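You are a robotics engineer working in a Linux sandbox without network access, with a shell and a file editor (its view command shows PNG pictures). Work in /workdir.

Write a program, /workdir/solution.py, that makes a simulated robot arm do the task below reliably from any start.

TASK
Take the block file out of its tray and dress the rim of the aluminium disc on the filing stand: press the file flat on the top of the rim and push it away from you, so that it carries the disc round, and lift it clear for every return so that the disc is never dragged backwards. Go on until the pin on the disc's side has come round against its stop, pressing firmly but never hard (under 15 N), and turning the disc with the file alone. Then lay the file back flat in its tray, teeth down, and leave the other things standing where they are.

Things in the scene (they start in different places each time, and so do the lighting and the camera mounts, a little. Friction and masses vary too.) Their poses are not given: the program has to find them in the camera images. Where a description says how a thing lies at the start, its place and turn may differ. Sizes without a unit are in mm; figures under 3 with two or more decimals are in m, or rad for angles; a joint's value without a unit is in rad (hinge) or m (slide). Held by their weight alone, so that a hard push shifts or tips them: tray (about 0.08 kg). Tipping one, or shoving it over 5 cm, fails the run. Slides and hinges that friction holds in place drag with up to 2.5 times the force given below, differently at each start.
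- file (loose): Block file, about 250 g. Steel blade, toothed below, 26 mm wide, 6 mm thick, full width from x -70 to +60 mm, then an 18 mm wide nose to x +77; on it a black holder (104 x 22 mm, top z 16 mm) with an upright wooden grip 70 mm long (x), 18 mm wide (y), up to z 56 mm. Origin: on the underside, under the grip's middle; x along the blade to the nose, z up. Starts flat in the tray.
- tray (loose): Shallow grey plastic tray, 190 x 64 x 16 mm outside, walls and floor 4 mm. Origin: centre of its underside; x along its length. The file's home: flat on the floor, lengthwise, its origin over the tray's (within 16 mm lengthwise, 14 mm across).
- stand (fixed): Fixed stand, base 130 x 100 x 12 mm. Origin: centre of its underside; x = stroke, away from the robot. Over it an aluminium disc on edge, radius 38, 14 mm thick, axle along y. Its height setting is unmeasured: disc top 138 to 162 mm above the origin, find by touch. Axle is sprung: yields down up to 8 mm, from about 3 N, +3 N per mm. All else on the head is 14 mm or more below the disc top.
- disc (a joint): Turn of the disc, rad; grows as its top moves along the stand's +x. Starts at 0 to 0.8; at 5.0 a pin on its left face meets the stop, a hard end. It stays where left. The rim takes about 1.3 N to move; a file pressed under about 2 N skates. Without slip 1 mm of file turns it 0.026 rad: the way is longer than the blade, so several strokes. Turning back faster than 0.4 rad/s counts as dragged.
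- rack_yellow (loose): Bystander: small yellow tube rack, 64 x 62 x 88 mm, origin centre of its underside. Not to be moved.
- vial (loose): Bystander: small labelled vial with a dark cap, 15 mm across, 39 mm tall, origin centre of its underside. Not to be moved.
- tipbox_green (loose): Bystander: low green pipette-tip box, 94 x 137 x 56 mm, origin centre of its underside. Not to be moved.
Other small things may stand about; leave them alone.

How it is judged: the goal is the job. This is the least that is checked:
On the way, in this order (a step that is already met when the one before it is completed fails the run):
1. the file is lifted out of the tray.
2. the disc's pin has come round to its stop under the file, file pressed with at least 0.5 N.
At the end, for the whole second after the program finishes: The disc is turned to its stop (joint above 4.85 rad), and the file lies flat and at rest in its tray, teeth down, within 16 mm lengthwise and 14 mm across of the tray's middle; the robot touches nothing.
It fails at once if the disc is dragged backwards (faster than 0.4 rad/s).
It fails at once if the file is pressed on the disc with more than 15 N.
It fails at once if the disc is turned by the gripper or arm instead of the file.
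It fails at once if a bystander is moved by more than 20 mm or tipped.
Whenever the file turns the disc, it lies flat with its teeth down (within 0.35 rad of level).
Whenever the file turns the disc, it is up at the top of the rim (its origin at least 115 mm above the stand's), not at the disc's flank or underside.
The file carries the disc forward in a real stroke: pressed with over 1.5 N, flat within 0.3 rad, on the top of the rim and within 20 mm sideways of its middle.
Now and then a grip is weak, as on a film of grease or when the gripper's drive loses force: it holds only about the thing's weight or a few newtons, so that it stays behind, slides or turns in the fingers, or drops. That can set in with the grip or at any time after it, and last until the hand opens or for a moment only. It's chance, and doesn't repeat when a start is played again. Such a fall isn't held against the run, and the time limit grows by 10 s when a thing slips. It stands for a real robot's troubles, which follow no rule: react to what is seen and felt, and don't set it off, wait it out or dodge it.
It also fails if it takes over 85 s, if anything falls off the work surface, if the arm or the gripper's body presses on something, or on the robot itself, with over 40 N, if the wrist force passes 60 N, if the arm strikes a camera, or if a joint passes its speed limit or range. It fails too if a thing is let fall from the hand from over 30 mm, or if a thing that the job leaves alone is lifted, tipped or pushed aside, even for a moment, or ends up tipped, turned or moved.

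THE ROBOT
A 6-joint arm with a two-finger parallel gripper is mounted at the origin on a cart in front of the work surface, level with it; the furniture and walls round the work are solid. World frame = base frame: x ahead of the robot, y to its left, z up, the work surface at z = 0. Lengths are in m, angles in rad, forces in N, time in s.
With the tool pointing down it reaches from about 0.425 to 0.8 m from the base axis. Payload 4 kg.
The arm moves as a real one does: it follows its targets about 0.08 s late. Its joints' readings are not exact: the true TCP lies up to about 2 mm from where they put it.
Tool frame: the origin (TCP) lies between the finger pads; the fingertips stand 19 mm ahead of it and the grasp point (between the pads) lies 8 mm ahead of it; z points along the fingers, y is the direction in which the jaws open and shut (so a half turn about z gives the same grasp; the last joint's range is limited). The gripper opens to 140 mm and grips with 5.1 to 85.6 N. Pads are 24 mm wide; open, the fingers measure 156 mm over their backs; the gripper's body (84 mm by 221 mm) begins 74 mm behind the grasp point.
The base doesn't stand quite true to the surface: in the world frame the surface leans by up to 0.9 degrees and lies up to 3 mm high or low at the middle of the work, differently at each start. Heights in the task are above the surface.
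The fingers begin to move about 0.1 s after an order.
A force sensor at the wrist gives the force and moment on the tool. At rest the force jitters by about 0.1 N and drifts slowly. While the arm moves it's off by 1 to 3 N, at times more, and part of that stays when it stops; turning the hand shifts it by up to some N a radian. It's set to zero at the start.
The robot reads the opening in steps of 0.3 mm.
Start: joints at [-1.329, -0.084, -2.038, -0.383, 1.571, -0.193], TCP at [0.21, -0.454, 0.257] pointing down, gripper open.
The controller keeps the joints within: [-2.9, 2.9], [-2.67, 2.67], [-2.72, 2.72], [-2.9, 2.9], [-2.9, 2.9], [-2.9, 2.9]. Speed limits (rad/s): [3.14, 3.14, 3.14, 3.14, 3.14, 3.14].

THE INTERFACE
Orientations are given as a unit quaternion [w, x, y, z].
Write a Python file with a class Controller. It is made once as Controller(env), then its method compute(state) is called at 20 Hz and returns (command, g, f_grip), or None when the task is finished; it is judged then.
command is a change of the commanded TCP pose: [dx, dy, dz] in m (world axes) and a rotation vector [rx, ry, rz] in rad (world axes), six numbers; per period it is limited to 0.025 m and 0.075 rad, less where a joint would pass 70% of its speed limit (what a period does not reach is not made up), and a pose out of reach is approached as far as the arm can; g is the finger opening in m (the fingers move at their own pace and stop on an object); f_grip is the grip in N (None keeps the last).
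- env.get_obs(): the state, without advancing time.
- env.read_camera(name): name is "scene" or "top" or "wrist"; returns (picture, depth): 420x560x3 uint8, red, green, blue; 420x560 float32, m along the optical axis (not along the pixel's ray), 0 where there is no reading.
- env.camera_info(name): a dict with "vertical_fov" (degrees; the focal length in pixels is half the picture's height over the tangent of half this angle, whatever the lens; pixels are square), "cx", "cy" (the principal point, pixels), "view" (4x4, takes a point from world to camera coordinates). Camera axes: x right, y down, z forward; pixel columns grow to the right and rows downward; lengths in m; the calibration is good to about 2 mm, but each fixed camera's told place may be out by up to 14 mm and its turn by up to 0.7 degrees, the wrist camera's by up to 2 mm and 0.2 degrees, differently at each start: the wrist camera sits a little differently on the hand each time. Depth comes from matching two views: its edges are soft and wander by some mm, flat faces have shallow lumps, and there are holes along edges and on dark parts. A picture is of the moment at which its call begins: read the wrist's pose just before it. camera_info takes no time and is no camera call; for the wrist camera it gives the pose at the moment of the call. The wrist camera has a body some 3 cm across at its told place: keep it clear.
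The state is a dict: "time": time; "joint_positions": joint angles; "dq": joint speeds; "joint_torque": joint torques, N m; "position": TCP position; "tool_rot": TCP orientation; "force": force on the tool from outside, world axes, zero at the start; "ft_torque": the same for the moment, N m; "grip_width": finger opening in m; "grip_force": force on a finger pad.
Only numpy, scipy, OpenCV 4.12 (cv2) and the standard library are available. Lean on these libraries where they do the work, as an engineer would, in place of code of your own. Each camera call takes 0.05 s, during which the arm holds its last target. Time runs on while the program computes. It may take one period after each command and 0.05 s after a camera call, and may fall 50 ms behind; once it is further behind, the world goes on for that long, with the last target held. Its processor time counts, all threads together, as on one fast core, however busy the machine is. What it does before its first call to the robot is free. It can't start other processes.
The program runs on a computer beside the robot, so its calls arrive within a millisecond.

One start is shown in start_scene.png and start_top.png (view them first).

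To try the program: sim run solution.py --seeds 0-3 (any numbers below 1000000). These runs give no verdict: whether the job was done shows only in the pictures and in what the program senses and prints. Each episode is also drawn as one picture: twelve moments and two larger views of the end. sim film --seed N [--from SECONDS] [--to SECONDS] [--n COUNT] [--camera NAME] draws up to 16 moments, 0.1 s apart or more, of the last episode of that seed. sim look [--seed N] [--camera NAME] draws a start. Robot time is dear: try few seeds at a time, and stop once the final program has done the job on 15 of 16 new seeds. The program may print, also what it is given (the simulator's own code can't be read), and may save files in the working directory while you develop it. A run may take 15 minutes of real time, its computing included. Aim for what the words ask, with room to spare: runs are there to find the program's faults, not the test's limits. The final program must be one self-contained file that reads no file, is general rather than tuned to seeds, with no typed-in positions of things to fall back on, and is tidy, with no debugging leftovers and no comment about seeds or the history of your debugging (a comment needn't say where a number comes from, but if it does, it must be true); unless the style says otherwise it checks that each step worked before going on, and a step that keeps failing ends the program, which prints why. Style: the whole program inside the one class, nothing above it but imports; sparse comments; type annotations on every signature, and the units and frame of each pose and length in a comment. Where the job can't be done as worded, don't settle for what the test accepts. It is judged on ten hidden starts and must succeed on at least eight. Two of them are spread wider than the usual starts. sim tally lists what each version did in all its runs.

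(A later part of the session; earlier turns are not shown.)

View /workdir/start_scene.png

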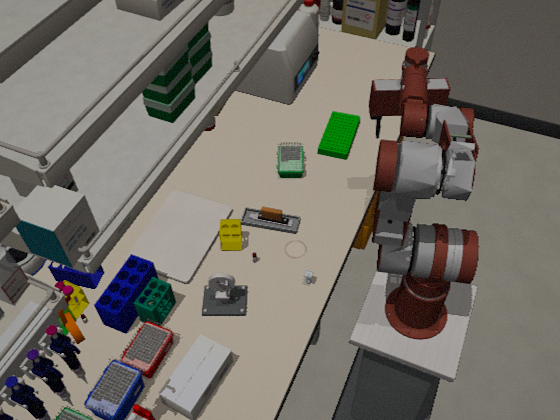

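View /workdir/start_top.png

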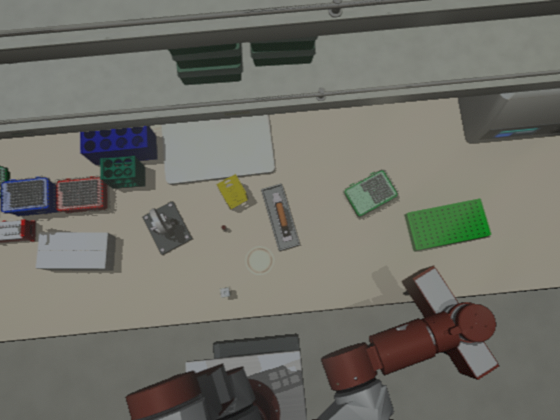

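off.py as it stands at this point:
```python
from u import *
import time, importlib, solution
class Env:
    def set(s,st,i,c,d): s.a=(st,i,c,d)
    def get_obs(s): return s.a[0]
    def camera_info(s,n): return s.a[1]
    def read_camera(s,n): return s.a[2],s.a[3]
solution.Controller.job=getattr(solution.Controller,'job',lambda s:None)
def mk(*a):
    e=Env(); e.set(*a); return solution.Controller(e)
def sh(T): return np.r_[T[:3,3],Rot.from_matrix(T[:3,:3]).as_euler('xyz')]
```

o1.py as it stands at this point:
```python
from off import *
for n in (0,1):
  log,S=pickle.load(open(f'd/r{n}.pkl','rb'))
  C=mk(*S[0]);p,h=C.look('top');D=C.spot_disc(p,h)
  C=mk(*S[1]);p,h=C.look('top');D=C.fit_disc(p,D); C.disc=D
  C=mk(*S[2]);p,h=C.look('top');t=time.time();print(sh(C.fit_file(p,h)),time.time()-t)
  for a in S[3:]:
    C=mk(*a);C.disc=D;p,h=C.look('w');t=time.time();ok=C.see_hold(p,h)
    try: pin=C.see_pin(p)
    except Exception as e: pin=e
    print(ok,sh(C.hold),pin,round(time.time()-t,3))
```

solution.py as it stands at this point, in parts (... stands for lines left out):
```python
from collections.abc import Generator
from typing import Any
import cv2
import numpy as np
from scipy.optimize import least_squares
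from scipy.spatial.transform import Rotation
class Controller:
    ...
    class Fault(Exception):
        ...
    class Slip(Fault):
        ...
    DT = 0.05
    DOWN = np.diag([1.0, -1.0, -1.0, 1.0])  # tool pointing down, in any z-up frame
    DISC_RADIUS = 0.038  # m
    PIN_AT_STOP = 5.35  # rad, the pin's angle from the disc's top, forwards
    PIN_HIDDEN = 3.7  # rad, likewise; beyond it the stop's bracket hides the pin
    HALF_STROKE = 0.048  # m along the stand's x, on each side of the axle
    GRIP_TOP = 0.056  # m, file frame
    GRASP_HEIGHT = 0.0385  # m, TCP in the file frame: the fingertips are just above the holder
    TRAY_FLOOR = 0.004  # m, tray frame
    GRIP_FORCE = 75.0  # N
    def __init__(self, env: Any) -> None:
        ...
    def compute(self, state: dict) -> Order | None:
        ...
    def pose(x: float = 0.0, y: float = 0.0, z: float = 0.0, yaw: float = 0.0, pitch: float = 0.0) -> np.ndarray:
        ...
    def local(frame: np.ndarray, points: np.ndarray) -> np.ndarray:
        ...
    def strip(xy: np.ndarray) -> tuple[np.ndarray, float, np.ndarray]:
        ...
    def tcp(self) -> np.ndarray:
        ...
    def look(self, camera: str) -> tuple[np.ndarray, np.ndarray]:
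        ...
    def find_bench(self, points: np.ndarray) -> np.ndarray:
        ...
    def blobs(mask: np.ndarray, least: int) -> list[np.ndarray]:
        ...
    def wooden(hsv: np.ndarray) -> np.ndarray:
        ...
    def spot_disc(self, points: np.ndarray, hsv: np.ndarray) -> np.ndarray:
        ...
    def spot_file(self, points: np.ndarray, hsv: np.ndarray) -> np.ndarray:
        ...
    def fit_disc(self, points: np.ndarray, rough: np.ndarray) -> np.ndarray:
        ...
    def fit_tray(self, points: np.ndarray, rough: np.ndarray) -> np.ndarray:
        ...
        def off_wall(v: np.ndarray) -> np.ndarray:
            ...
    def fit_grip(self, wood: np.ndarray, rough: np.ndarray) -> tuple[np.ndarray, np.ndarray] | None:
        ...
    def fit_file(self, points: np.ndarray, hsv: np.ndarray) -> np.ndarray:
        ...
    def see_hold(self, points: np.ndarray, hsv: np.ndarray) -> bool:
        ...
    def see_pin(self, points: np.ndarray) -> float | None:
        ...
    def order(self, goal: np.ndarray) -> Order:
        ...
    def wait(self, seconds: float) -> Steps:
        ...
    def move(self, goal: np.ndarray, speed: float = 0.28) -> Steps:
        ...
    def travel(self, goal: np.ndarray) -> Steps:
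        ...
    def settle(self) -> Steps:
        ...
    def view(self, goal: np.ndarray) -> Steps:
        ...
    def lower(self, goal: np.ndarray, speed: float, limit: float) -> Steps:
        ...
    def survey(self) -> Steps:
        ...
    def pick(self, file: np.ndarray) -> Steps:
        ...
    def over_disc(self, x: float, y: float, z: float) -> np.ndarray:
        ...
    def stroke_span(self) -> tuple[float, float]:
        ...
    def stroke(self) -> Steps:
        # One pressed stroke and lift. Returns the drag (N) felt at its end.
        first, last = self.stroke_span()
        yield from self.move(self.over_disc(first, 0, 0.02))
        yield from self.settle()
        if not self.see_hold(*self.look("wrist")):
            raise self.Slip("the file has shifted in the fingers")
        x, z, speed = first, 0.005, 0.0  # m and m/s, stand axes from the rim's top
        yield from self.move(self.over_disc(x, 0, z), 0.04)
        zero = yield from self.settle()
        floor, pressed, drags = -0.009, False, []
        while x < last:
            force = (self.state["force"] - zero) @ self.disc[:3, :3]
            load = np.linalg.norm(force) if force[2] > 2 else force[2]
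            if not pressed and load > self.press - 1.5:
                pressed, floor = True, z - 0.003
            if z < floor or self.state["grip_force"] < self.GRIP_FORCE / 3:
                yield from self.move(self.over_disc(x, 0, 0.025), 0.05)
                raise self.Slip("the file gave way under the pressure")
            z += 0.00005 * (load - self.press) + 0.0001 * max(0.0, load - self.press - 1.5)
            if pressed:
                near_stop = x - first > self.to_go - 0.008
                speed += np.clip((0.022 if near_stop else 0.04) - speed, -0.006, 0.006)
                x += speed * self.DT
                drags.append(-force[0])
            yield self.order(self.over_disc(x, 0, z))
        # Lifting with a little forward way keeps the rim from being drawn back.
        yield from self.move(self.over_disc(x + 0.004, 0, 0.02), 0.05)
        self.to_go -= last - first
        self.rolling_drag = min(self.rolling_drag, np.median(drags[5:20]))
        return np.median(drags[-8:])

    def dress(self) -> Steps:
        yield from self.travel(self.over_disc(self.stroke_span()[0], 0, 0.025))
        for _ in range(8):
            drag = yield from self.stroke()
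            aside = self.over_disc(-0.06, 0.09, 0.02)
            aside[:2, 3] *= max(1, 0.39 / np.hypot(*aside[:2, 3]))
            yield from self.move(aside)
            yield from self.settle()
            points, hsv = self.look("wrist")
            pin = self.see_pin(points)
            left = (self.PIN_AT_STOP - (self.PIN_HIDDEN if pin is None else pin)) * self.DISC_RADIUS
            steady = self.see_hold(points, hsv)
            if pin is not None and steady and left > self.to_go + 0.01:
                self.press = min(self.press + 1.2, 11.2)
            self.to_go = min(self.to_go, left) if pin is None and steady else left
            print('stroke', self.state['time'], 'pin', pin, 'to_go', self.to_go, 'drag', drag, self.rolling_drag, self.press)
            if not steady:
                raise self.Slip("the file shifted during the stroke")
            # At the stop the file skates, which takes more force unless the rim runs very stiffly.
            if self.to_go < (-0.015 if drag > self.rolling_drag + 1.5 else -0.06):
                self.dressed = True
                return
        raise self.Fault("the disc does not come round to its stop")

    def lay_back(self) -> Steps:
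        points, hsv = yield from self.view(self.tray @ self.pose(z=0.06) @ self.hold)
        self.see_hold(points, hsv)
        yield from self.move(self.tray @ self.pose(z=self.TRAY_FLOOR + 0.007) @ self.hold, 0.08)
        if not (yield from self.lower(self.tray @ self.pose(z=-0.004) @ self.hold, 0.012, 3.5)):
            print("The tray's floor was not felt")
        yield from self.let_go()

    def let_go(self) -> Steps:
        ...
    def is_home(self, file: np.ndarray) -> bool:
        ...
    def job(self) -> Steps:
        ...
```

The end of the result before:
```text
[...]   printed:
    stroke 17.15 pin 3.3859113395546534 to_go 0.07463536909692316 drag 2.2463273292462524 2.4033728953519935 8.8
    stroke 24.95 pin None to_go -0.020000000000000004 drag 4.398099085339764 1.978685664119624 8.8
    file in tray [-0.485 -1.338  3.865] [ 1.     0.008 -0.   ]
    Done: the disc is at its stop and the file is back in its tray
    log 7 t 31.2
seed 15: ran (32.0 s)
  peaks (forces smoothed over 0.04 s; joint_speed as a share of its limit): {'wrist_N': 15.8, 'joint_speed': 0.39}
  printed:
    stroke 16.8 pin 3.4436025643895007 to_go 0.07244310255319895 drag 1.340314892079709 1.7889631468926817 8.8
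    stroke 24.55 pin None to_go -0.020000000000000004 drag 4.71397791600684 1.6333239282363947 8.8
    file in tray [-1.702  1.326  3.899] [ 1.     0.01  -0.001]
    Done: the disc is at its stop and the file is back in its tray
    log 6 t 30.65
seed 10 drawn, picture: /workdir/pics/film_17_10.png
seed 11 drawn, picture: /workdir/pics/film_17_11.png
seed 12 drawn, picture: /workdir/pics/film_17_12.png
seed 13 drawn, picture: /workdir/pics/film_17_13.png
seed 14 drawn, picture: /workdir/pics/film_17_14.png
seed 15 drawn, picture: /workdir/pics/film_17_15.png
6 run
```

```bash
cd /workdir; cat > pl.py <<'E'
from off import *
import sys
rows=[];crops=[]
for n in sys.argv[1:]:
    log,S=pickle.load(open(f'd/r{n}.pkl','rb'))
    t=np.array([s['time'] for s,r in log]);F=np.array([s['force'] for s,r in log]);z=np.array([s['position'][2] for s,r in log])
    w=np.array([s['grip_width'] for s,r in log]);g=np.array([s['grip_force'] for s,r in log])
    im=np.full((240,1500,3),255,np.uint8); k=1500/max(42,t[-1])
    for v in range(-10,16,5): cv2.line(im,(0,140-v*8),(1500,140-v*8),(220,220,220))
    for v in range(0,95,5): cv2.putText(im,str(v),(int(v*k),235),0,.4,(0,0,0))
    for y,c in [(F[:,0],(0,0,255)),(F[:,1],(0,160,0)),(F[:,2],(255,0,0)),(z*50,(0,0,0)),(w*100-10,(200,0,200)),(g/15-10,(0,160,200))]:
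        cv2.polylines(im,[np.c_[t*k,140-y*8].astype(np.int32)],False,c)
    cv2.putText(im,n,(5,15),0,.6,(0,0,0))
    crop=np.zeros((240,240,3),np.uint8)
    try:
      C=mk(*S[0]);p,h=C.look('top');D=C.spot_disc(p,h); C=mk(*S[1]);p,h=C.look('top');D=C.fit_disc(p,D)
      a=[a for a in S if np.linalg.norm(C.local(D,a[0]['position'])-[-.06,.09,.058])<.035][-1]
      C=mk(*a);p,h=C.look('w');L=C.local(D,p);v,u=np.unravel_index(np.nanargmin(np.linalg.norm(L-[-.012,.012,-.03],axis=2)),L.shape[:2])
      c=a[2][v-30:v+30,u-30:u+30,::-1].astype(float); crop=cv2.resize(np.clip(c*130/np.median(c),0,255).astype(np.uint8),(240,240),interpolation=2)
    except Exception as e: print(e)
    rows.append(np.hstack([im,crop]))
cv2.imwrite('m.png',np.vstack(rows))
E
python3 pl.py 2 3 4 5 6 7
```

View /workdir/m.png

View /workdir/pics/film_17_15.png

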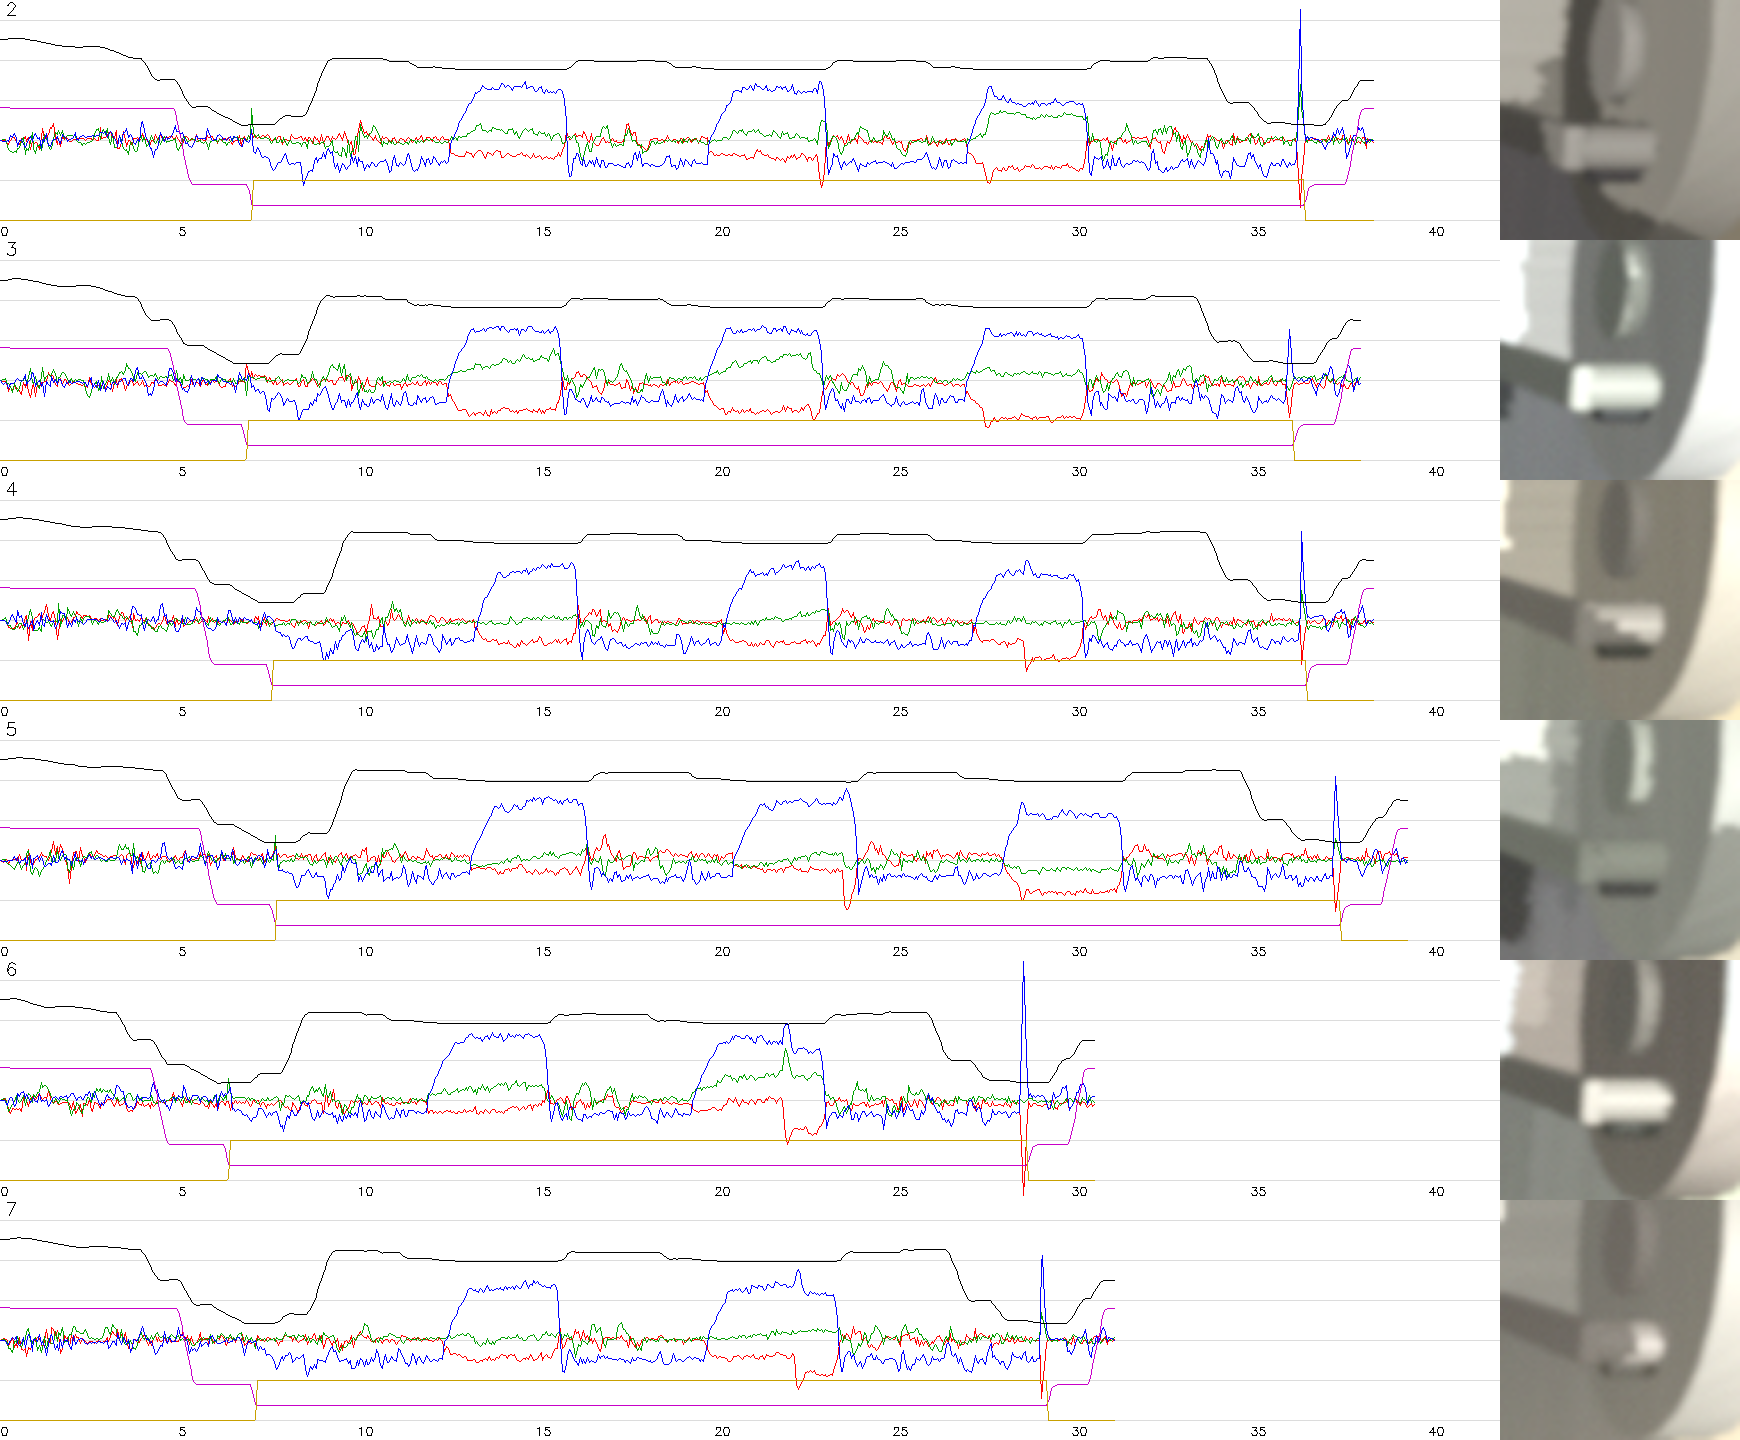

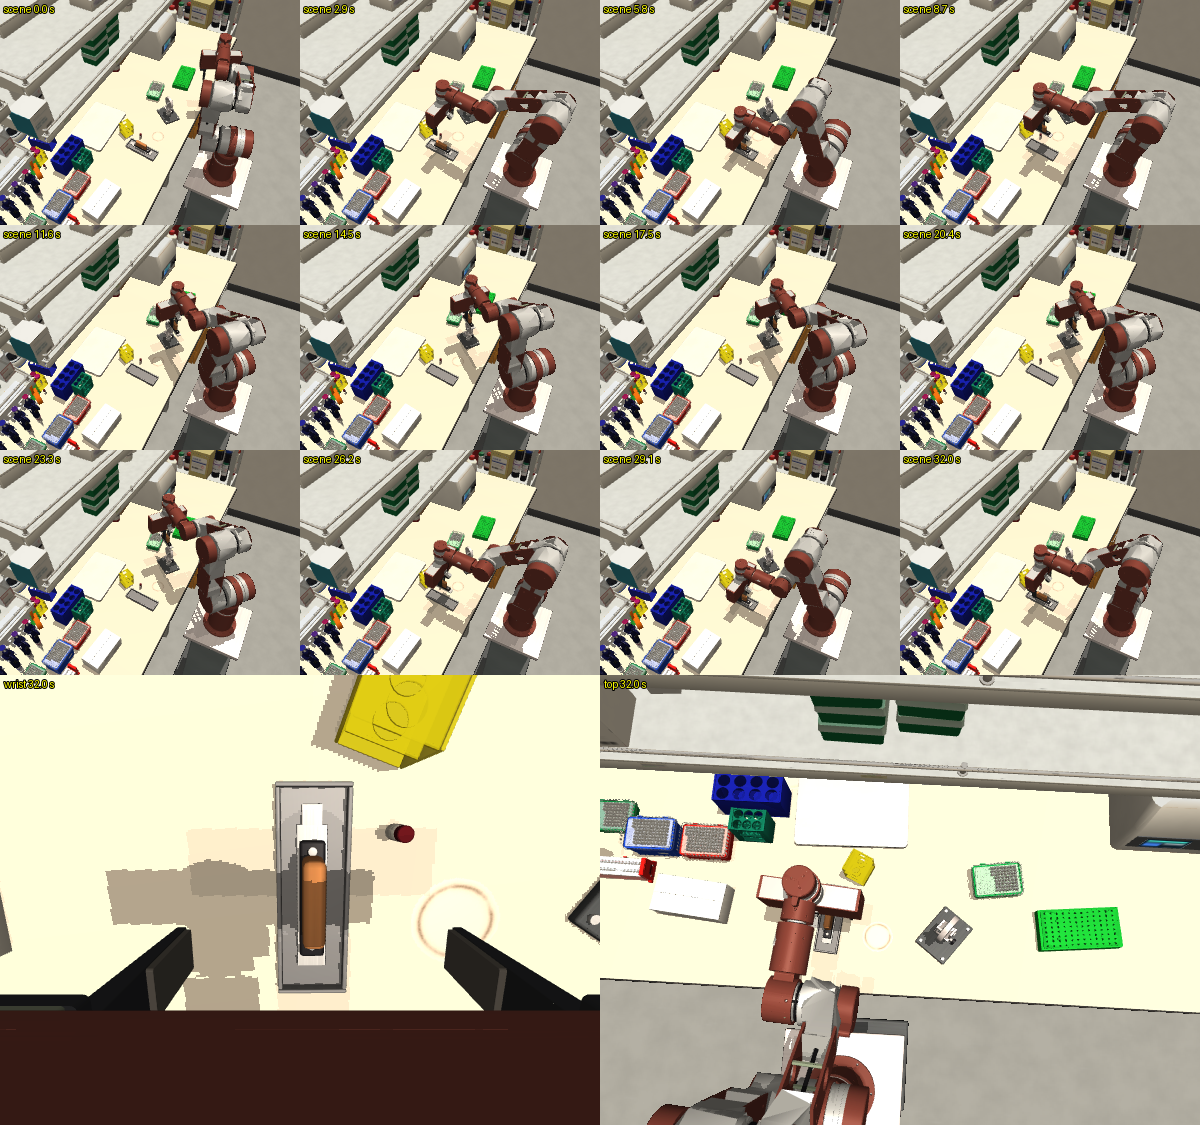

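```bash
cd /workdir; cat > drop.txt <<'E'
    def _hook(s,st,r):
        if not hasattr(s,'_t0'):
            s._t0=None; s._T=np.random.default_rng().uniform(2.5,10); s._td=None
        if s._t0 is None and s.holding: s._t0=st['time']
        if s._t0 and st['time']>s._t0+s._T:
            if s._td is None: s._td=st['time']; print('drop at',s._td,s.local(s.disc,st['position']))
            dt=st['time']-s._td
            if dt<.4: return (r[0],.020,r[2])
            if dt<1.0: return (np.r_[0,0,.003,0,0,0],.14,r[2])
            if dt<2.: return (np.zeros(6),.14,r[2])
            s.look('wrist'); return None
        return r
E
cat solution.py wrap.txt drop.txt > t.py; sim run t.py --seeds 20-27 | grep -v -e peaks -e printed; python3 -c "
import cv2,numpy as np,glob
fs=sorted(glob.glob('pics/film_*_2[0-7].png'))
im=[cv2.resize(cv2.imread(f)[675:,:600],None,fx=.8,fy=.8) for f in fs]
cv2.imwrite('m.png',np.vstack([np.hstack(im[:4]),np.hstack(im[4:])]))"
```

View /workdir/m.png

```text
seed 20: ran (19.05 s, 0.05 s of it while the program computed)
    drop at 15.65 [ 0.022 -0.     0.036]
    16.4 s: the file gave way under the pressure
    log 9 t 17.7
seed 21: ran (15.2 s)
    drop at 11.85 [-0.048 -0.     0.041]
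    12.5 s: the file gave way under the pressure
    log 8 t 13.85
seed 22: ran (15.65 s)
    drop at 12.3 [-0.049  0.     0.042]
    12.9 s: the file gave way under the pressure
    log 10 t 14.3
seed 23: ran (16.75 s)
    drop at 13.4 [-0.049  0.     0.036]
    14.2 s: the file gave way under the pressure
    log 11 t 15.4
seed 24: ran (21.25 s)
    drop at 17.9 [0.051 0.    0.054]
    stroke 19.15 pin 3.0895939439765234 to_go 0.0858954301288921 drag 1.533952441046817 1.3068374347831697 8.8
    19.1 s: the file shifted during the stroke
    log 13 t 19.9
seed 25: ran (19.55 s)
    drop at 16.2 [-0.047  0.077  0.059]
    stroke 16.7 pin 2.8555620015499397 to_go 0.09478864394110227 drag 3.500386285272879 3.5338498145091113 8.8
    16.7 s: the file shifted during the stroke
    log 15 t 18.2
seed 26: ran (14.1 s)
    drop at 10.75 [-0.049 -0.     0.049]
    11.6 s: the file gave way under the pressure
    log 12 t 12.75
seed 27: ran (19.35 s)
    drop at 16.0 [0.029 0.001 0.036]
    16.7 s: the file gave way under the pressure
    log 14 t 18.0
seed 20 drawn, picture: /workdir/pics/film_25_20.png
seed 21 drawn, picture: /workdir/pics/film_25_21.png
seed 22 drawn, picture: /workdir/pics/film_25_22.png
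seed 23 drawn, picture: /workdir/pics/film_25_23.png
seed 24 drawn, picture: /workdir/pics/film_25_24.png
seed 25 drawn, picture: /workdir/pics/film_25_25.png
seed 26 drawn, picture: /workdir/pics/film_25_26.png
seed 27 drawn, picture: /workdir/pics/film_25_27.png
8 run
```

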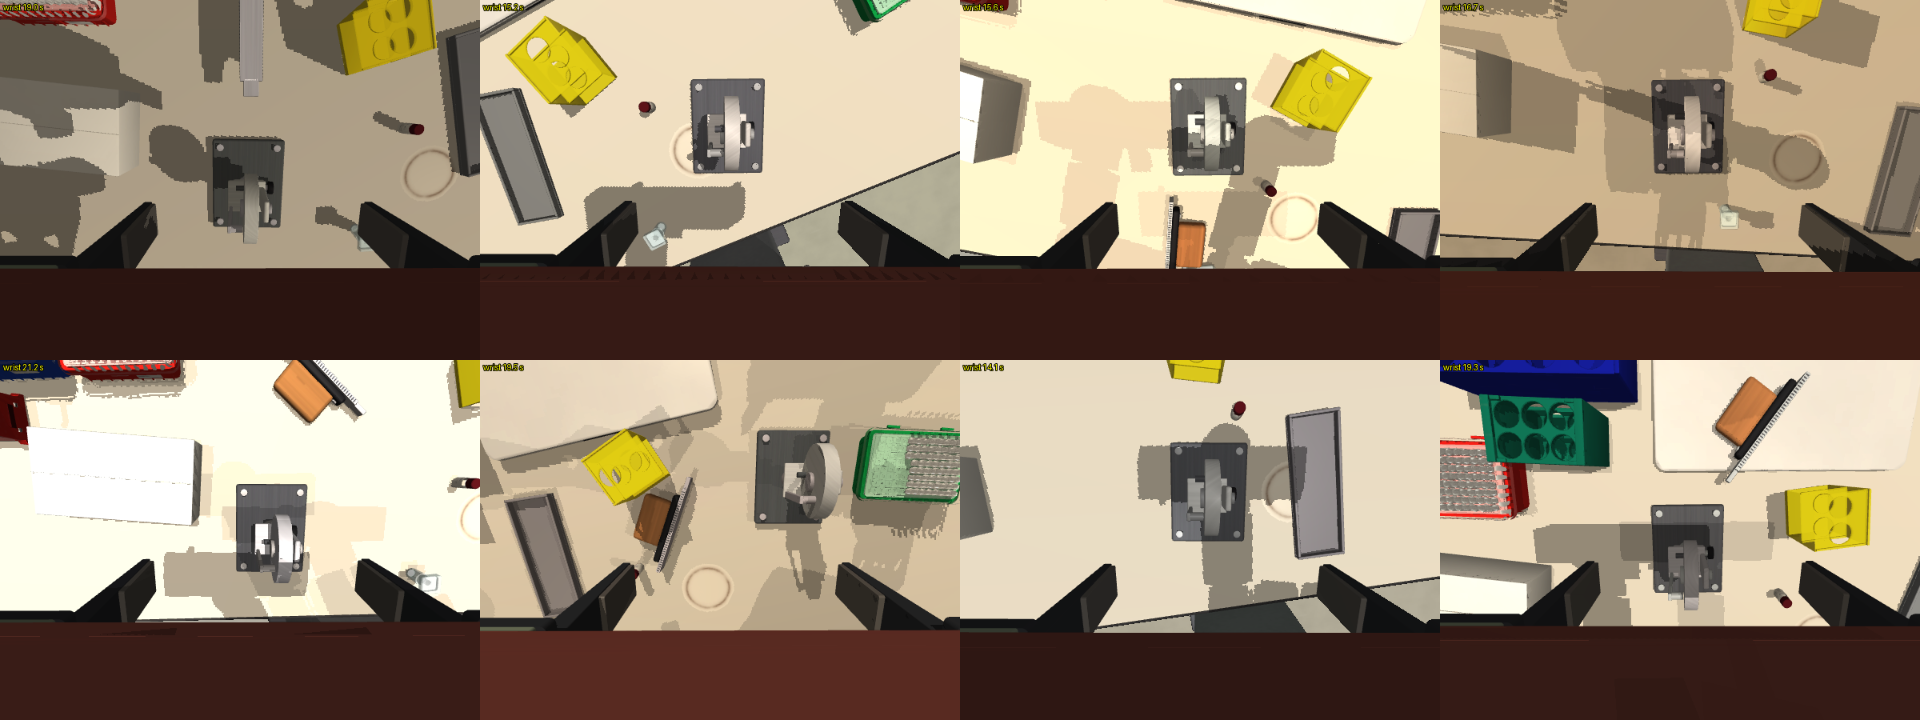

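```bash
cd /workdir; python3 - <<'E'
s=open('solution.py').read()
s=s.replace('''        floor, pressed, drags = -0.009, False, []
''','''        floor, pressed, drags = -0.007, False, []
        touched = False
''')
s=s.replace('''            if not pressed and load > self.press - 1.5:
                pressed, floor = True, z - 0.003
            if z < floor or self.state["grip_force"] < self.GRIP_FORCE / 3:
''','''            if not touched and load > 2:
                touched, floor = True, z - 0.004
            if not pressed and load > self.press - 1.5:
                pressed, floor = True, z - 0.003
            if z < floor or (pressed and load < 0.4 * self.press) or self.state["grip_force"] < self.GRIP_FORCE / 3:
''')
s=s.replace('''                self.press = min(self.press + 1.2, 11.2)
''','''                self.press = min(self.press + 1.2, 11.2)
            elif pin is not None and steady:
                self.press = min(self.press, max(7.0, 3.2 * self.rolling_drag + 1.5))
''')
s=s.replace("self.TRAY_FLOOR + 0.007) @ self.hold, 0.08","self.TRAY_FLOOR + 0.005) @ self.hold, 0.08").replace("self.hold, 0.012, 3.5","self.hold, 0.006, 2.5").replace("self.pose(z=-0.004) @ self.hold","self.pose(z=-0.002) @ self.hold")
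open('solution.py','w').write(s)
E
sed -i "s/k=len(\[f for f in _os.listdir('d') if f.startswith('r')\])/k='%d_%d'%(s.disc[0,3]*1000,abs(s.disc[1,3])*1000)/" wrap.txt
cat solution.py wrap.txt > t.py; sim run t.py --seeds 30-39 | grep -v -e printed -e drawn
```

```text
seed 30: ran (40.43 s, 0.12 s of it while the program computed)
  peaks (forces smoothed over 0.04 s; joint_speed as a share of its limit): {'wrist_N': 9.07, 'joint_speed': 0.38}
    stroke 17.45 pin 3.018344398403382 to_go 0.08860291286067146 drag 3.010851953231808 2.67220563464041 8.8
    stroke 24.95 pin None to_go -0.007397087139328545 drag 4.411347729394008 2.67220563464041 8.8
    stroke 32.4 pin None to_go -0.06739708713932854 drag 4.510413259389811 2.67220563464041 8.8
    file in tray [-0.959 -0.987  3.866] [ 1.     0.001 -0.001]
    Done: the disc is at its stop and the file is back in its tray
    log 479_141 t 39.0
seed 31: ran (41.5 s)
  peaks (forces smoothed over 0.04 s; joint_speed as a share of its limit): {'wrist_N': 9.16, 'joint_speed': 0.35}
    stroke 18.1 pin 3.2971656067720847 to_go 0.07800770694266076 drag 3.1849224066160557 3.2934467088191526 8.8
    stroke 25.9 pin None to_go -0.017992293057339237 drag 4.394982493965483 3.2934467088191526 8.8
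    stroke 33.35 pin None to_go -0.07799229305733923 drag 4.061153867139728 3.2934467088191526 8.8
    file in tray [-1.047 -3.112  4.009] [ 1.    -0.    -0.001]
    Done: the disc is at its stop and the file is back in its tray
    log 533_151 t 40.15
seed 32: ran (40.85 s)
  peaks (forces smoothed over 0.04 s; joint_speed as a share of its limit): {'wrist_N': 9.63, 'joint_speed': 0.36}
    stroke 17.85 pin 3.009582497358317 to_go 0.08893586510038393 drag 3.159307114449665 3.143057878871469 8.8
    stroke 25.3 pin None to_go -0.007064134899616076 drag 4.8219483982261 3.143057878871469 8.8
    stroke 32.8 pin None to_go -0.06706413489961607 drag 4.72927099928237 3.143057878871469 8.8
    file in tray [-0.835 -0.237  3.818] [ 1.     0.005 -0.   ]
    Done: the disc is at its stop and the file is back in its tray
    log 477_147 t 39.5
seed 33: ran (41.05 s)
  peaks (forces smoothed over 0.04 s; joint_speed as a share of its limit): {'wrist_N': 9.56, 'joint_speed': 0.42}
    stroke 18.0 pin 3.423522295152681 to_go 0.0732061527841981 drag 2.8802506743391434 2.8202668755099256 8.8
    stroke 25.6 pin None to_go -0.020000000000000004 drag 3.7175719163545438 2.787816909377181 8.8
    stroke 33.05 pin None to_go -0.08 drag 4.587450256279571 2.787816909377181 8.8
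    file in tray [-0.518 -0.643  4.233] [ 1.     0.003 -0.001]
    Done: the disc is at its stop and the file is back in its tray
    log 536_216 t 39.7
seed 34: ran (39.4 s, 0.05 s of it while the program computed)
  peaks (forces smoothed over 0.04 s; joint_speed as a share of its limit): {'wrist_N': 8.91, 'joint_speed': 0.4}
    stroke 17.0 pin 2.7582347789887693 to_go 0.09848707839842676 drag 2.3957536455782424 2.46477643427813 8.8
    stroke 24.25 pin None to_go 0.0024870783984267536 drag 2.2794955968409445 2.46477643427813 8.8
    stroke 31.55 pin None to_go -0.057512921601573244 drag 4.38039985809354 2.46477643427813 8.8
    file in tray [-0.993 -0.093  3.822] [ 1.     0.001 -0.001]
    Done: the disc is at its stop and the file is back in its tray
    log 413_181 t 38.0
seed 35: ran (40.32 s, 0.07 s of it while the program computed)
  peaks (forces smoothed over 0.04 s; joint_speed as a share of its limit): {'wrist_N': 9.1, 'joint_speed': 0.36}
    stroke 17.35 pin 2.9070015118263774 to_go 0.09283394255059764 drag 2.3432472228177765 2.430921425167736 8.8
    stroke 24.85 pin None to_go -0.0031660574494023624 drag 4.085565044592231 2.430921425167736 8.8
    stroke 32.35 pin None to_go -0.06316605744940236 drag 4.486996174552247 2.430921425167736 8.8
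    file in tray [-1.027 -1.179  4.176] [ 1.     0.    -0.001]
    Done: the disc is at its stop and the file is back in its tray
    log 437_280 t 38.9
seed 36: ran (40.95 s)
  peaks (forces smoothed over 0.04 s; joint_speed as a share of its limit): {'wrist_N': 10.18, 'joint_speed': 0.4}
    stroke 17.65 pin 3.2308681681410882 to_go 0.08052700961063863 drag 3.851581954589151 4.057509897588105 8.8
    stroke 25.3 pin None to_go -0.015472990389361369 drag 5.008378842623719 3.6128589158762447 8.8
    stroke 32.7 pin None to_go -0.07547299038936137 drag 5.213365030791435 3.6128589158762447 8.8
    file in tray [-0.784 -1.405  3.684] [ 1.    -0.003  0.002]
    Done: the disc is at its stop and the file is back in its tray
    log 412_132 t 39.6
seed 37: ran (34.0 s)
  peaks (forces smoothed over 0.04 s; joint_speed as a share of its limit): {'wrist_N': 9.67, 'joint_speed': 0.42}
    stroke 18.05 pin 3.555997135376476 to_go 0.0681721088556939 drag 2.480274666642358 2.4147528250366777 8.8
    stroke 25.7 pin None to_go -0.020000000000000004 drag 4.35771004386209 2.4147528250366777 8.8
    file in tray [-0.488 -0.476  4.003] [ 1.     0.008 -0.001]
    Done: the disc is at its stop and the file is back in its tray
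    log 514_99 t 32.65
seed 38: ran (47.24 s, 0.09 s of it while the program computed)
  peaks (forces smoothed over 0.04 s; joint_speed as a share of its limit): {'wrist_N': 8.23, 'joint_speed': 0.47}
    stroke 17.35 pin 2.72500418110523 to_go 0.09974984111800124 drag 3.3633536773189707 3.503856945279127 8.8
    stroke 24.35 pin None to_go 0.011749841118001245 drag 3.305250947737317 3.503856945279127 8.8
    stroke 31.8 pin None to_go -0.04825015888199875 drag 4.753204418222345 3.503856945279127 8.8
    stroke 39.3 pin None to_go -0.10825015888199875 drag 4.551817060995668 3.503856945279127 8.8
    file in tray [-1.08  -1.032  3.893] [ 1.    -0.012 -0.001]
    Done: the disc is at its stop and the file is back in its tray
    log 552_191 t 45.8
seed 39: ran (32.85 s)
  peaks (forces smoothed over 0.04 s; joint_speed as a share of its limit): {'wrist_N': 10.84, 'joint_speed': 0.41}
    stroke 17.1 pin 3.288415181500055 to_go 0.07834022310299789 drag 2.70258487868875 3.06283240958698 8.8
    stroke 24.9 pin None to_go -0.017659776897002114 drag 4.801550512231908 2.8328179719395354 8.8
    file in tray [-1.025 -1.189  3.5  ] [ 1.     0.001 -0.   ]
    Done: the disc is at its stop and the file is back in its tray
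    log 438_288 t 31.5
10 run
```

```bash
cd /workdir; cat > an.py <<'E'
from off import *
import sys
crops=[]
for f in sys.argv[1:]:
    log,S=pickle.load(open(f,'rb'))
    C=mk(*S[0]);p,h=C.look('top');D=C.spot_disc(p,h); C=mk(*S[1]);p,h=C.look('top');D=C.fit_disc(p,D)
    F=np.array([s['force'] for s,r in log]); g=np.array([s['grip_force'] for s,r in log]); w=np.array([s['grip_width'] for s,r in log])
    P=np.array([C.local(D,s['position']+Rot.from_quat(s['tool_rot'],scalar_first=True).apply([0,0,.038])) for s,r in log])
    t=np.array([s['time'] for s,r in log]); held=w<.019
    over=held&(abs(P[:,1])<.01)&(abs(P[:,0])<.07)&(P[:,2]>-.02)
    if not over.any(): print(f,'never over'); continue
    zero=np.median(F[over&(P[:,2]>.003)],0); L=(F-zero)@D[:3,:3]; con=over&(L[:,2]>1.5)&(P[:,2]<.003)
    vx=np.gradient(P[:,0],t)
    H=[]
    for a in S[3:]:
        if a[0]['grip_width']<.019: c=mk(*a); c.see_hold(*c.look('w')); H.append(sh(c.hold)[[0,2,4]])
    print(f,'Fz %.1f |F| %.1f minvx %.1f mm/s maxFx %.1f |y| %.1f'%(L[con,2].max(),np.linalg.norm(L[con],axis=1).max(),vx[con].min()*1e3,L[con,0].max(),abs(P[con,1]).max()*1e3),'grip',np.sort(g[held])[2].round(),'hold range',np.ptp(H,axis=0)*1e3)
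    a=[a for a in S if np.linalg.norm(C.local(D,a[0]['position'])-[-.06,.09,.058])<.04]
    if not a: continue
    a=a[-1]
    C=mk(*a);p,h=C.look('w');L=C.local(D,p);v,u=np.unravel_index(np.nanargmin(np.linalg.norm(L-[-.012,.012,-.03],axis=2)),L.shape[:2])
    c=a[2][v-30:v+30,u-30:u+30,::-1].astype(float); crops.append(cv2.putText(cv2.resize(np.clip(c*130/np.median(c),0,255).astype(np.uint8),(240,240),interpolation=2),f[3:-4],(5,15),0,.5,(0,0,255)))
while len(crops)%6: crops.append(crops[0]*0)
cv2.imwrite('m.png',np.vstack([np.hstack(crops[i:i+6]) for i in range(0,len(crops),6)]))
E
python3 an.py d/r*_*.pkl
```

View /workdir/m.png

```text
d/r412_132.pkl Fz 10.3 |F| 12.9 minvx -3.4 mm/s maxFx -0.7 |y| 1.1 grip 75.0 hold range [0.2878 0.0335 2.3332]
d/r413_181.pkl Fz 9.8 |F| 10.8 minvx -2.6 mm/s maxFx -0.7 |y| 1.0 grip 75.0 hold range [0.4377 0.0843 2.9916]
d/r437_280.pkl Fz 10.0 |F| 11.4 minvx -4.6 mm/s maxFx 1.1 |y| 1.3 grip 75.0 hold range [0.2704 0.0985 2.4021]
d/r438_288.pkl Fz 11.2 |F| 12.9 minvx -5.3 mm/s maxFx 0.3 |y| 0.9 grip 75.0 hold range [0.2659 0.0963 2.1914]
d/r477_147.pkl Fz 9.8 |F| 11.9 minvx -2.9 mm/s maxFx -1.1 |y| 2.3 grip 75.0 hold range [0.3249 0.0372 3.4432]
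d/r479_141.pkl Fz 10.3 |F| 11.9 minvx -3.4 mm/s maxFx -0.2 |y| 0.6 grip 75.0 hold range [0.1548 0.0524 1.6133]
d/r514_99.pkl Fz 10.0 |F| 11.6 minvx -6.9 mm/s maxFx 1.9 |y| 0.7 grip 75.0 hold range [0.2191 0.0336 2.3315]
d/r533_151.pkl Fz 9.7 |F| 11.2 minvx -3.2 mm/s maxFx -0.8 |y| 1.8 grip 75.0 hold range [0.234  0.0854 2.1213]
d/r536_216.pkl Fz 9.8 |F| 12.0 minvx -2.7 mm/s maxFx -0.7 |y| 0.9 grip 75.0 hold range [0.2757 0.0523 2.542 ]
d/r552_191.pkl Fz 9.4 |F| 10.9 minvx -1.0 mm/s maxFx -0.3 |y| 2.0 grip 75.0 hold range [0.3875 0.0972 1.8128]
```

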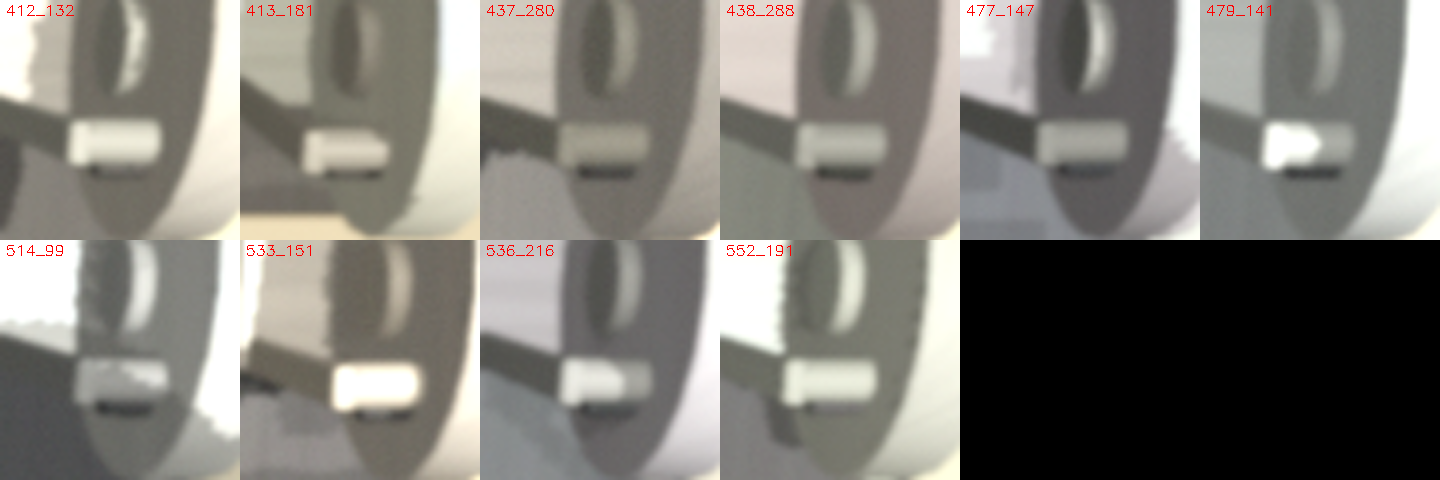

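```bash
cd /workdir; cat > an2.py <<'E'
from off import *
import sys
for f in sys.argv[1:]:
    log,S=pickle.load(open(f,'rb'))
    C=mk(*S[0]);p,h=C.look('top');D=C.spot_disc(p,h); C=mk(*S[1]);p,h=C.look('top');D=C.fit_disc(p,D)
    F=np.array([s['force'] for s,r in log]); w=np.array([s['grip_width'] for s,r in log])
    P=np.array([C.local(D,s['position']+Rot.from_quat(s['tool_rot'],scalar_first=True).apply([0,0,.038])) for s,r in log])
    t=np.array([s['time'] for s,r in log]); held=w<.019
    over=held&(abs(P[:,1])<.01)&(abs(P[:,0])<.07)&(P[:,2]>-.02)
    zero=np.median(F[over&(P[:,2]>.003)],0); L=(F-zero)@D[:3,:3]; con=over&(L[:,2]>1.5)&(P[:,2]<.003)
    vx=np.gradient(P[:,0],t); k=np.argmin(np.where(con,vx,1))
    print(f)
    for j in range(k-7,k+8): print(round(t[j],2),P[j]*1e3,L[j],log[j][1][0][:3]@D[:3,:3]*1e3)
E
python3 an2.py d/r514_99.pkl d/r438_288.pkl d/r437_280.pkl
```

```text
d/r514_99.pkl
16.25 [38.4894 -0.135  -2.8966] [-2.8056 -1.2948  8.723 ] [ 2.     -0.      0.0204]
16.3 [40.4673 -0.1427 -2.9128] [-2.567  -1.9701  9.0954] [ 2.     -0.      0.0405]
16.35 [42.4409 -0.1545 -2.9411] [-2.8708 -1.8598  9.0746] [ 2.     -0.      0.0424]
16.4 [44.4036 -0.1601 -2.9701] [-2.4969 -1.7255  9.0688] [0.1206 0.     0.655 ]
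16.45 [46.327  -0.1794 -2.9751] [-2.0749 -1.1568  8.5074] [ 0.3473 -0.      1.8861]
16.5 [47.1823 -0.2858 -2.8606] [-1.3018 -0.8318  7.5573] [ 0.5321 -0.      2.8896]
16.55 [47.0678 -0.2594 -2.2885] [ 0.1089 -0.3213  5.7722] [0.6527 0.     3.5447]
16.6 [46.885  -0.4569 -0.9112] [1.8565 1.0114 1.8675] [ 0.6946 -0.      3.7722]
16.65 [46.379  -1.1296  1.0756] [-0.5249 -0.5954 -1.5539] [0.6527 0.     3.5447]
16.7 [46.8381 -1.0405  4.8145] [-0.3709 -0.0496 -1.5713] [ 0.5321 -0.      2.8896]
16.75 [48.6393 -0.609  10.2084] [ 0.1973 -0.3505  0.6029] [ 0.3473 -0.      1.8861]
16.8 [50.5575 -0.2168 15.3626] [ 0.7368 -0.2473  2.095 ] [0.1206 0.     0.655 ]
16.85 [51.6633  0.0333 18.8147] [ 0.7008 -0.537   1.5453] [-0.9561  0.7662 -0.    ]
16.9 [51.9119  0.0891 20.2246] [0.4942 0.1003 1.268 ] [-2.8356  2.2725 -0.    ]
16.95 [51.303  -0.0852 20.0135] [ 0.9086 -1.404   0.1896] [-4.6186  3.7015  0.    ]
d/r438_288.pkl
15.3 [38.7995 -0.8169 -2.751 ] [-2.861  -0.5386  9.4296] [2.     0.     0.0528]
15.35 [40.7742 -0.8249 -2.7773] [-2.8454 -0.5088  9.6555] [2.     0.     0.0633]
15.4 [42.7368 -0.8313 -2.7961] [-2.9637 -0.4802  9.2159] [ 2.    -0.     0.044]
15.45 [44.706  -0.8375 -2.7932] [-2.8093 -0.3515  9.0045] [0.1206 0.     0.6657]
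15.5 [46.6292 -0.8412 -2.785 ] [-1.5232 -0.3176  9.5737] [ 0.3473 -0.      1.9168]
15.55 [47.364  -0.8497 -2.7118] [-1.8056 -0.6551  8.4917] [ 0.5321 -0.      2.9367]
15.6 [47.28   -0.7821 -2.1685] [-0.8916 -1.2464  6.4959] [0.6527 0.     3.6024]
15.65 [47.0749 -0.6087 -0.875 ] [ 0.32   -2.2698  2.6347] [ 0.6946 -0.      3.8336]
15.7 [46.7483  0.4902  1.1356] [-0.9641 -0.2833 -1.2194] [0.6527 0.     3.6024]
15.75 [47.2152  1.2608  4.7047] [-0.8212  0.8146 -2.2452] [0.5321 0.     2.9367]
15.8 [48.9011  0.814  10.0898] [-0.4776  0.2372 -0.6285] [ 0.3473 -0.      1.9168]
15.85 [50.8079  0.2679 15.4307] [-0.6025 -0.3341  0.7189] [0.1206 0.     0.6657]
15.9 [52.0182  0.1312 19.1016] [-0.1897  0.1522  1.4851] [-0.9561  0.7662 -0.    ]
15.95 [52.3077  0.1206 20.6196] [ 0.2926 -0.0125  0.9975] [-2.8356  2.2725  0.    ]
16.0 [51.399   0.3622 20.4293] [ 1.1268 -0.3794  0.5078] [-4.6186  3.7015 -0.    ]
d/r437_280.pkl
15.55 [37.9048 -0.1704 -2.7006] [-2.2745  1.8684  9.6356] [2.     0.     0.0635]
15.6 [39.8668 -0.1604 -2.695 ] [-2.2983  1.8567  9.7444] [ 2.     -0.      0.0689]
15.65 [41.8303 -0.1531 -2.6943] [-2.9163  1.9113  9.1102] [ 2.     -0.      0.0469]
15.7 [43.7966 -0.1535 -2.6841] [-2.8688  1.6302  8.9589] [ 0.1206 -0.      0.6279]
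15.75 [45.7248 -0.1331 -2.6735] [-1.6793  1.6581  8.791 ] [0.3473 0.     1.8078]
15.8 [46.4784 -0.1152 -2.5852] [-1.4928  1.6299  8.1606] [0.5321 0.     2.7698]
15.85 [46.4113 -0.0542 -2.0796] [-1.0913  0.443   6.5514] [0.6527 0.     3.3976]
15.9 [46.2415  0.0629 -0.8304] [ 1.1418 -1.3147  2.4832] [ 0.6946 -0.      3.6157]
15.95 [45.9547  0.7213  1.1682] [ 0.2789 -0.1742 -0.8813] [ 0.6527 -0.      3.3976]
16.0 [46.4649  1.2791  4.5106] [-0.4741  0.9939 -1.9378] [0.5321 0.     2.7698]
16.05 [48.0261  0.8262  9.5436] [-0.3605  0.8247 -0.3549] [0.3473 0.     1.8078]
16.1 [49.8072  0.1197 14.6104] [ 0.3694 -0.2414  1.2216] [ 0.1206 -0.      0.6279]
16.15 [50.9735 -0.1989 18.1295] [0.2576 0.4511 1.2103] [-0.9561  0.7662 -0.    ]
16.2 [51.2894 -0.2117 19.5985] [0.3484 0.4741 0.8904] [-2.8356  2.2725  0.    ]
16.25 [50.4216  0.1616 19.4513] [0.6599 0.0569 0.0699] [-4.6186  3.7015 -0.    ]
```

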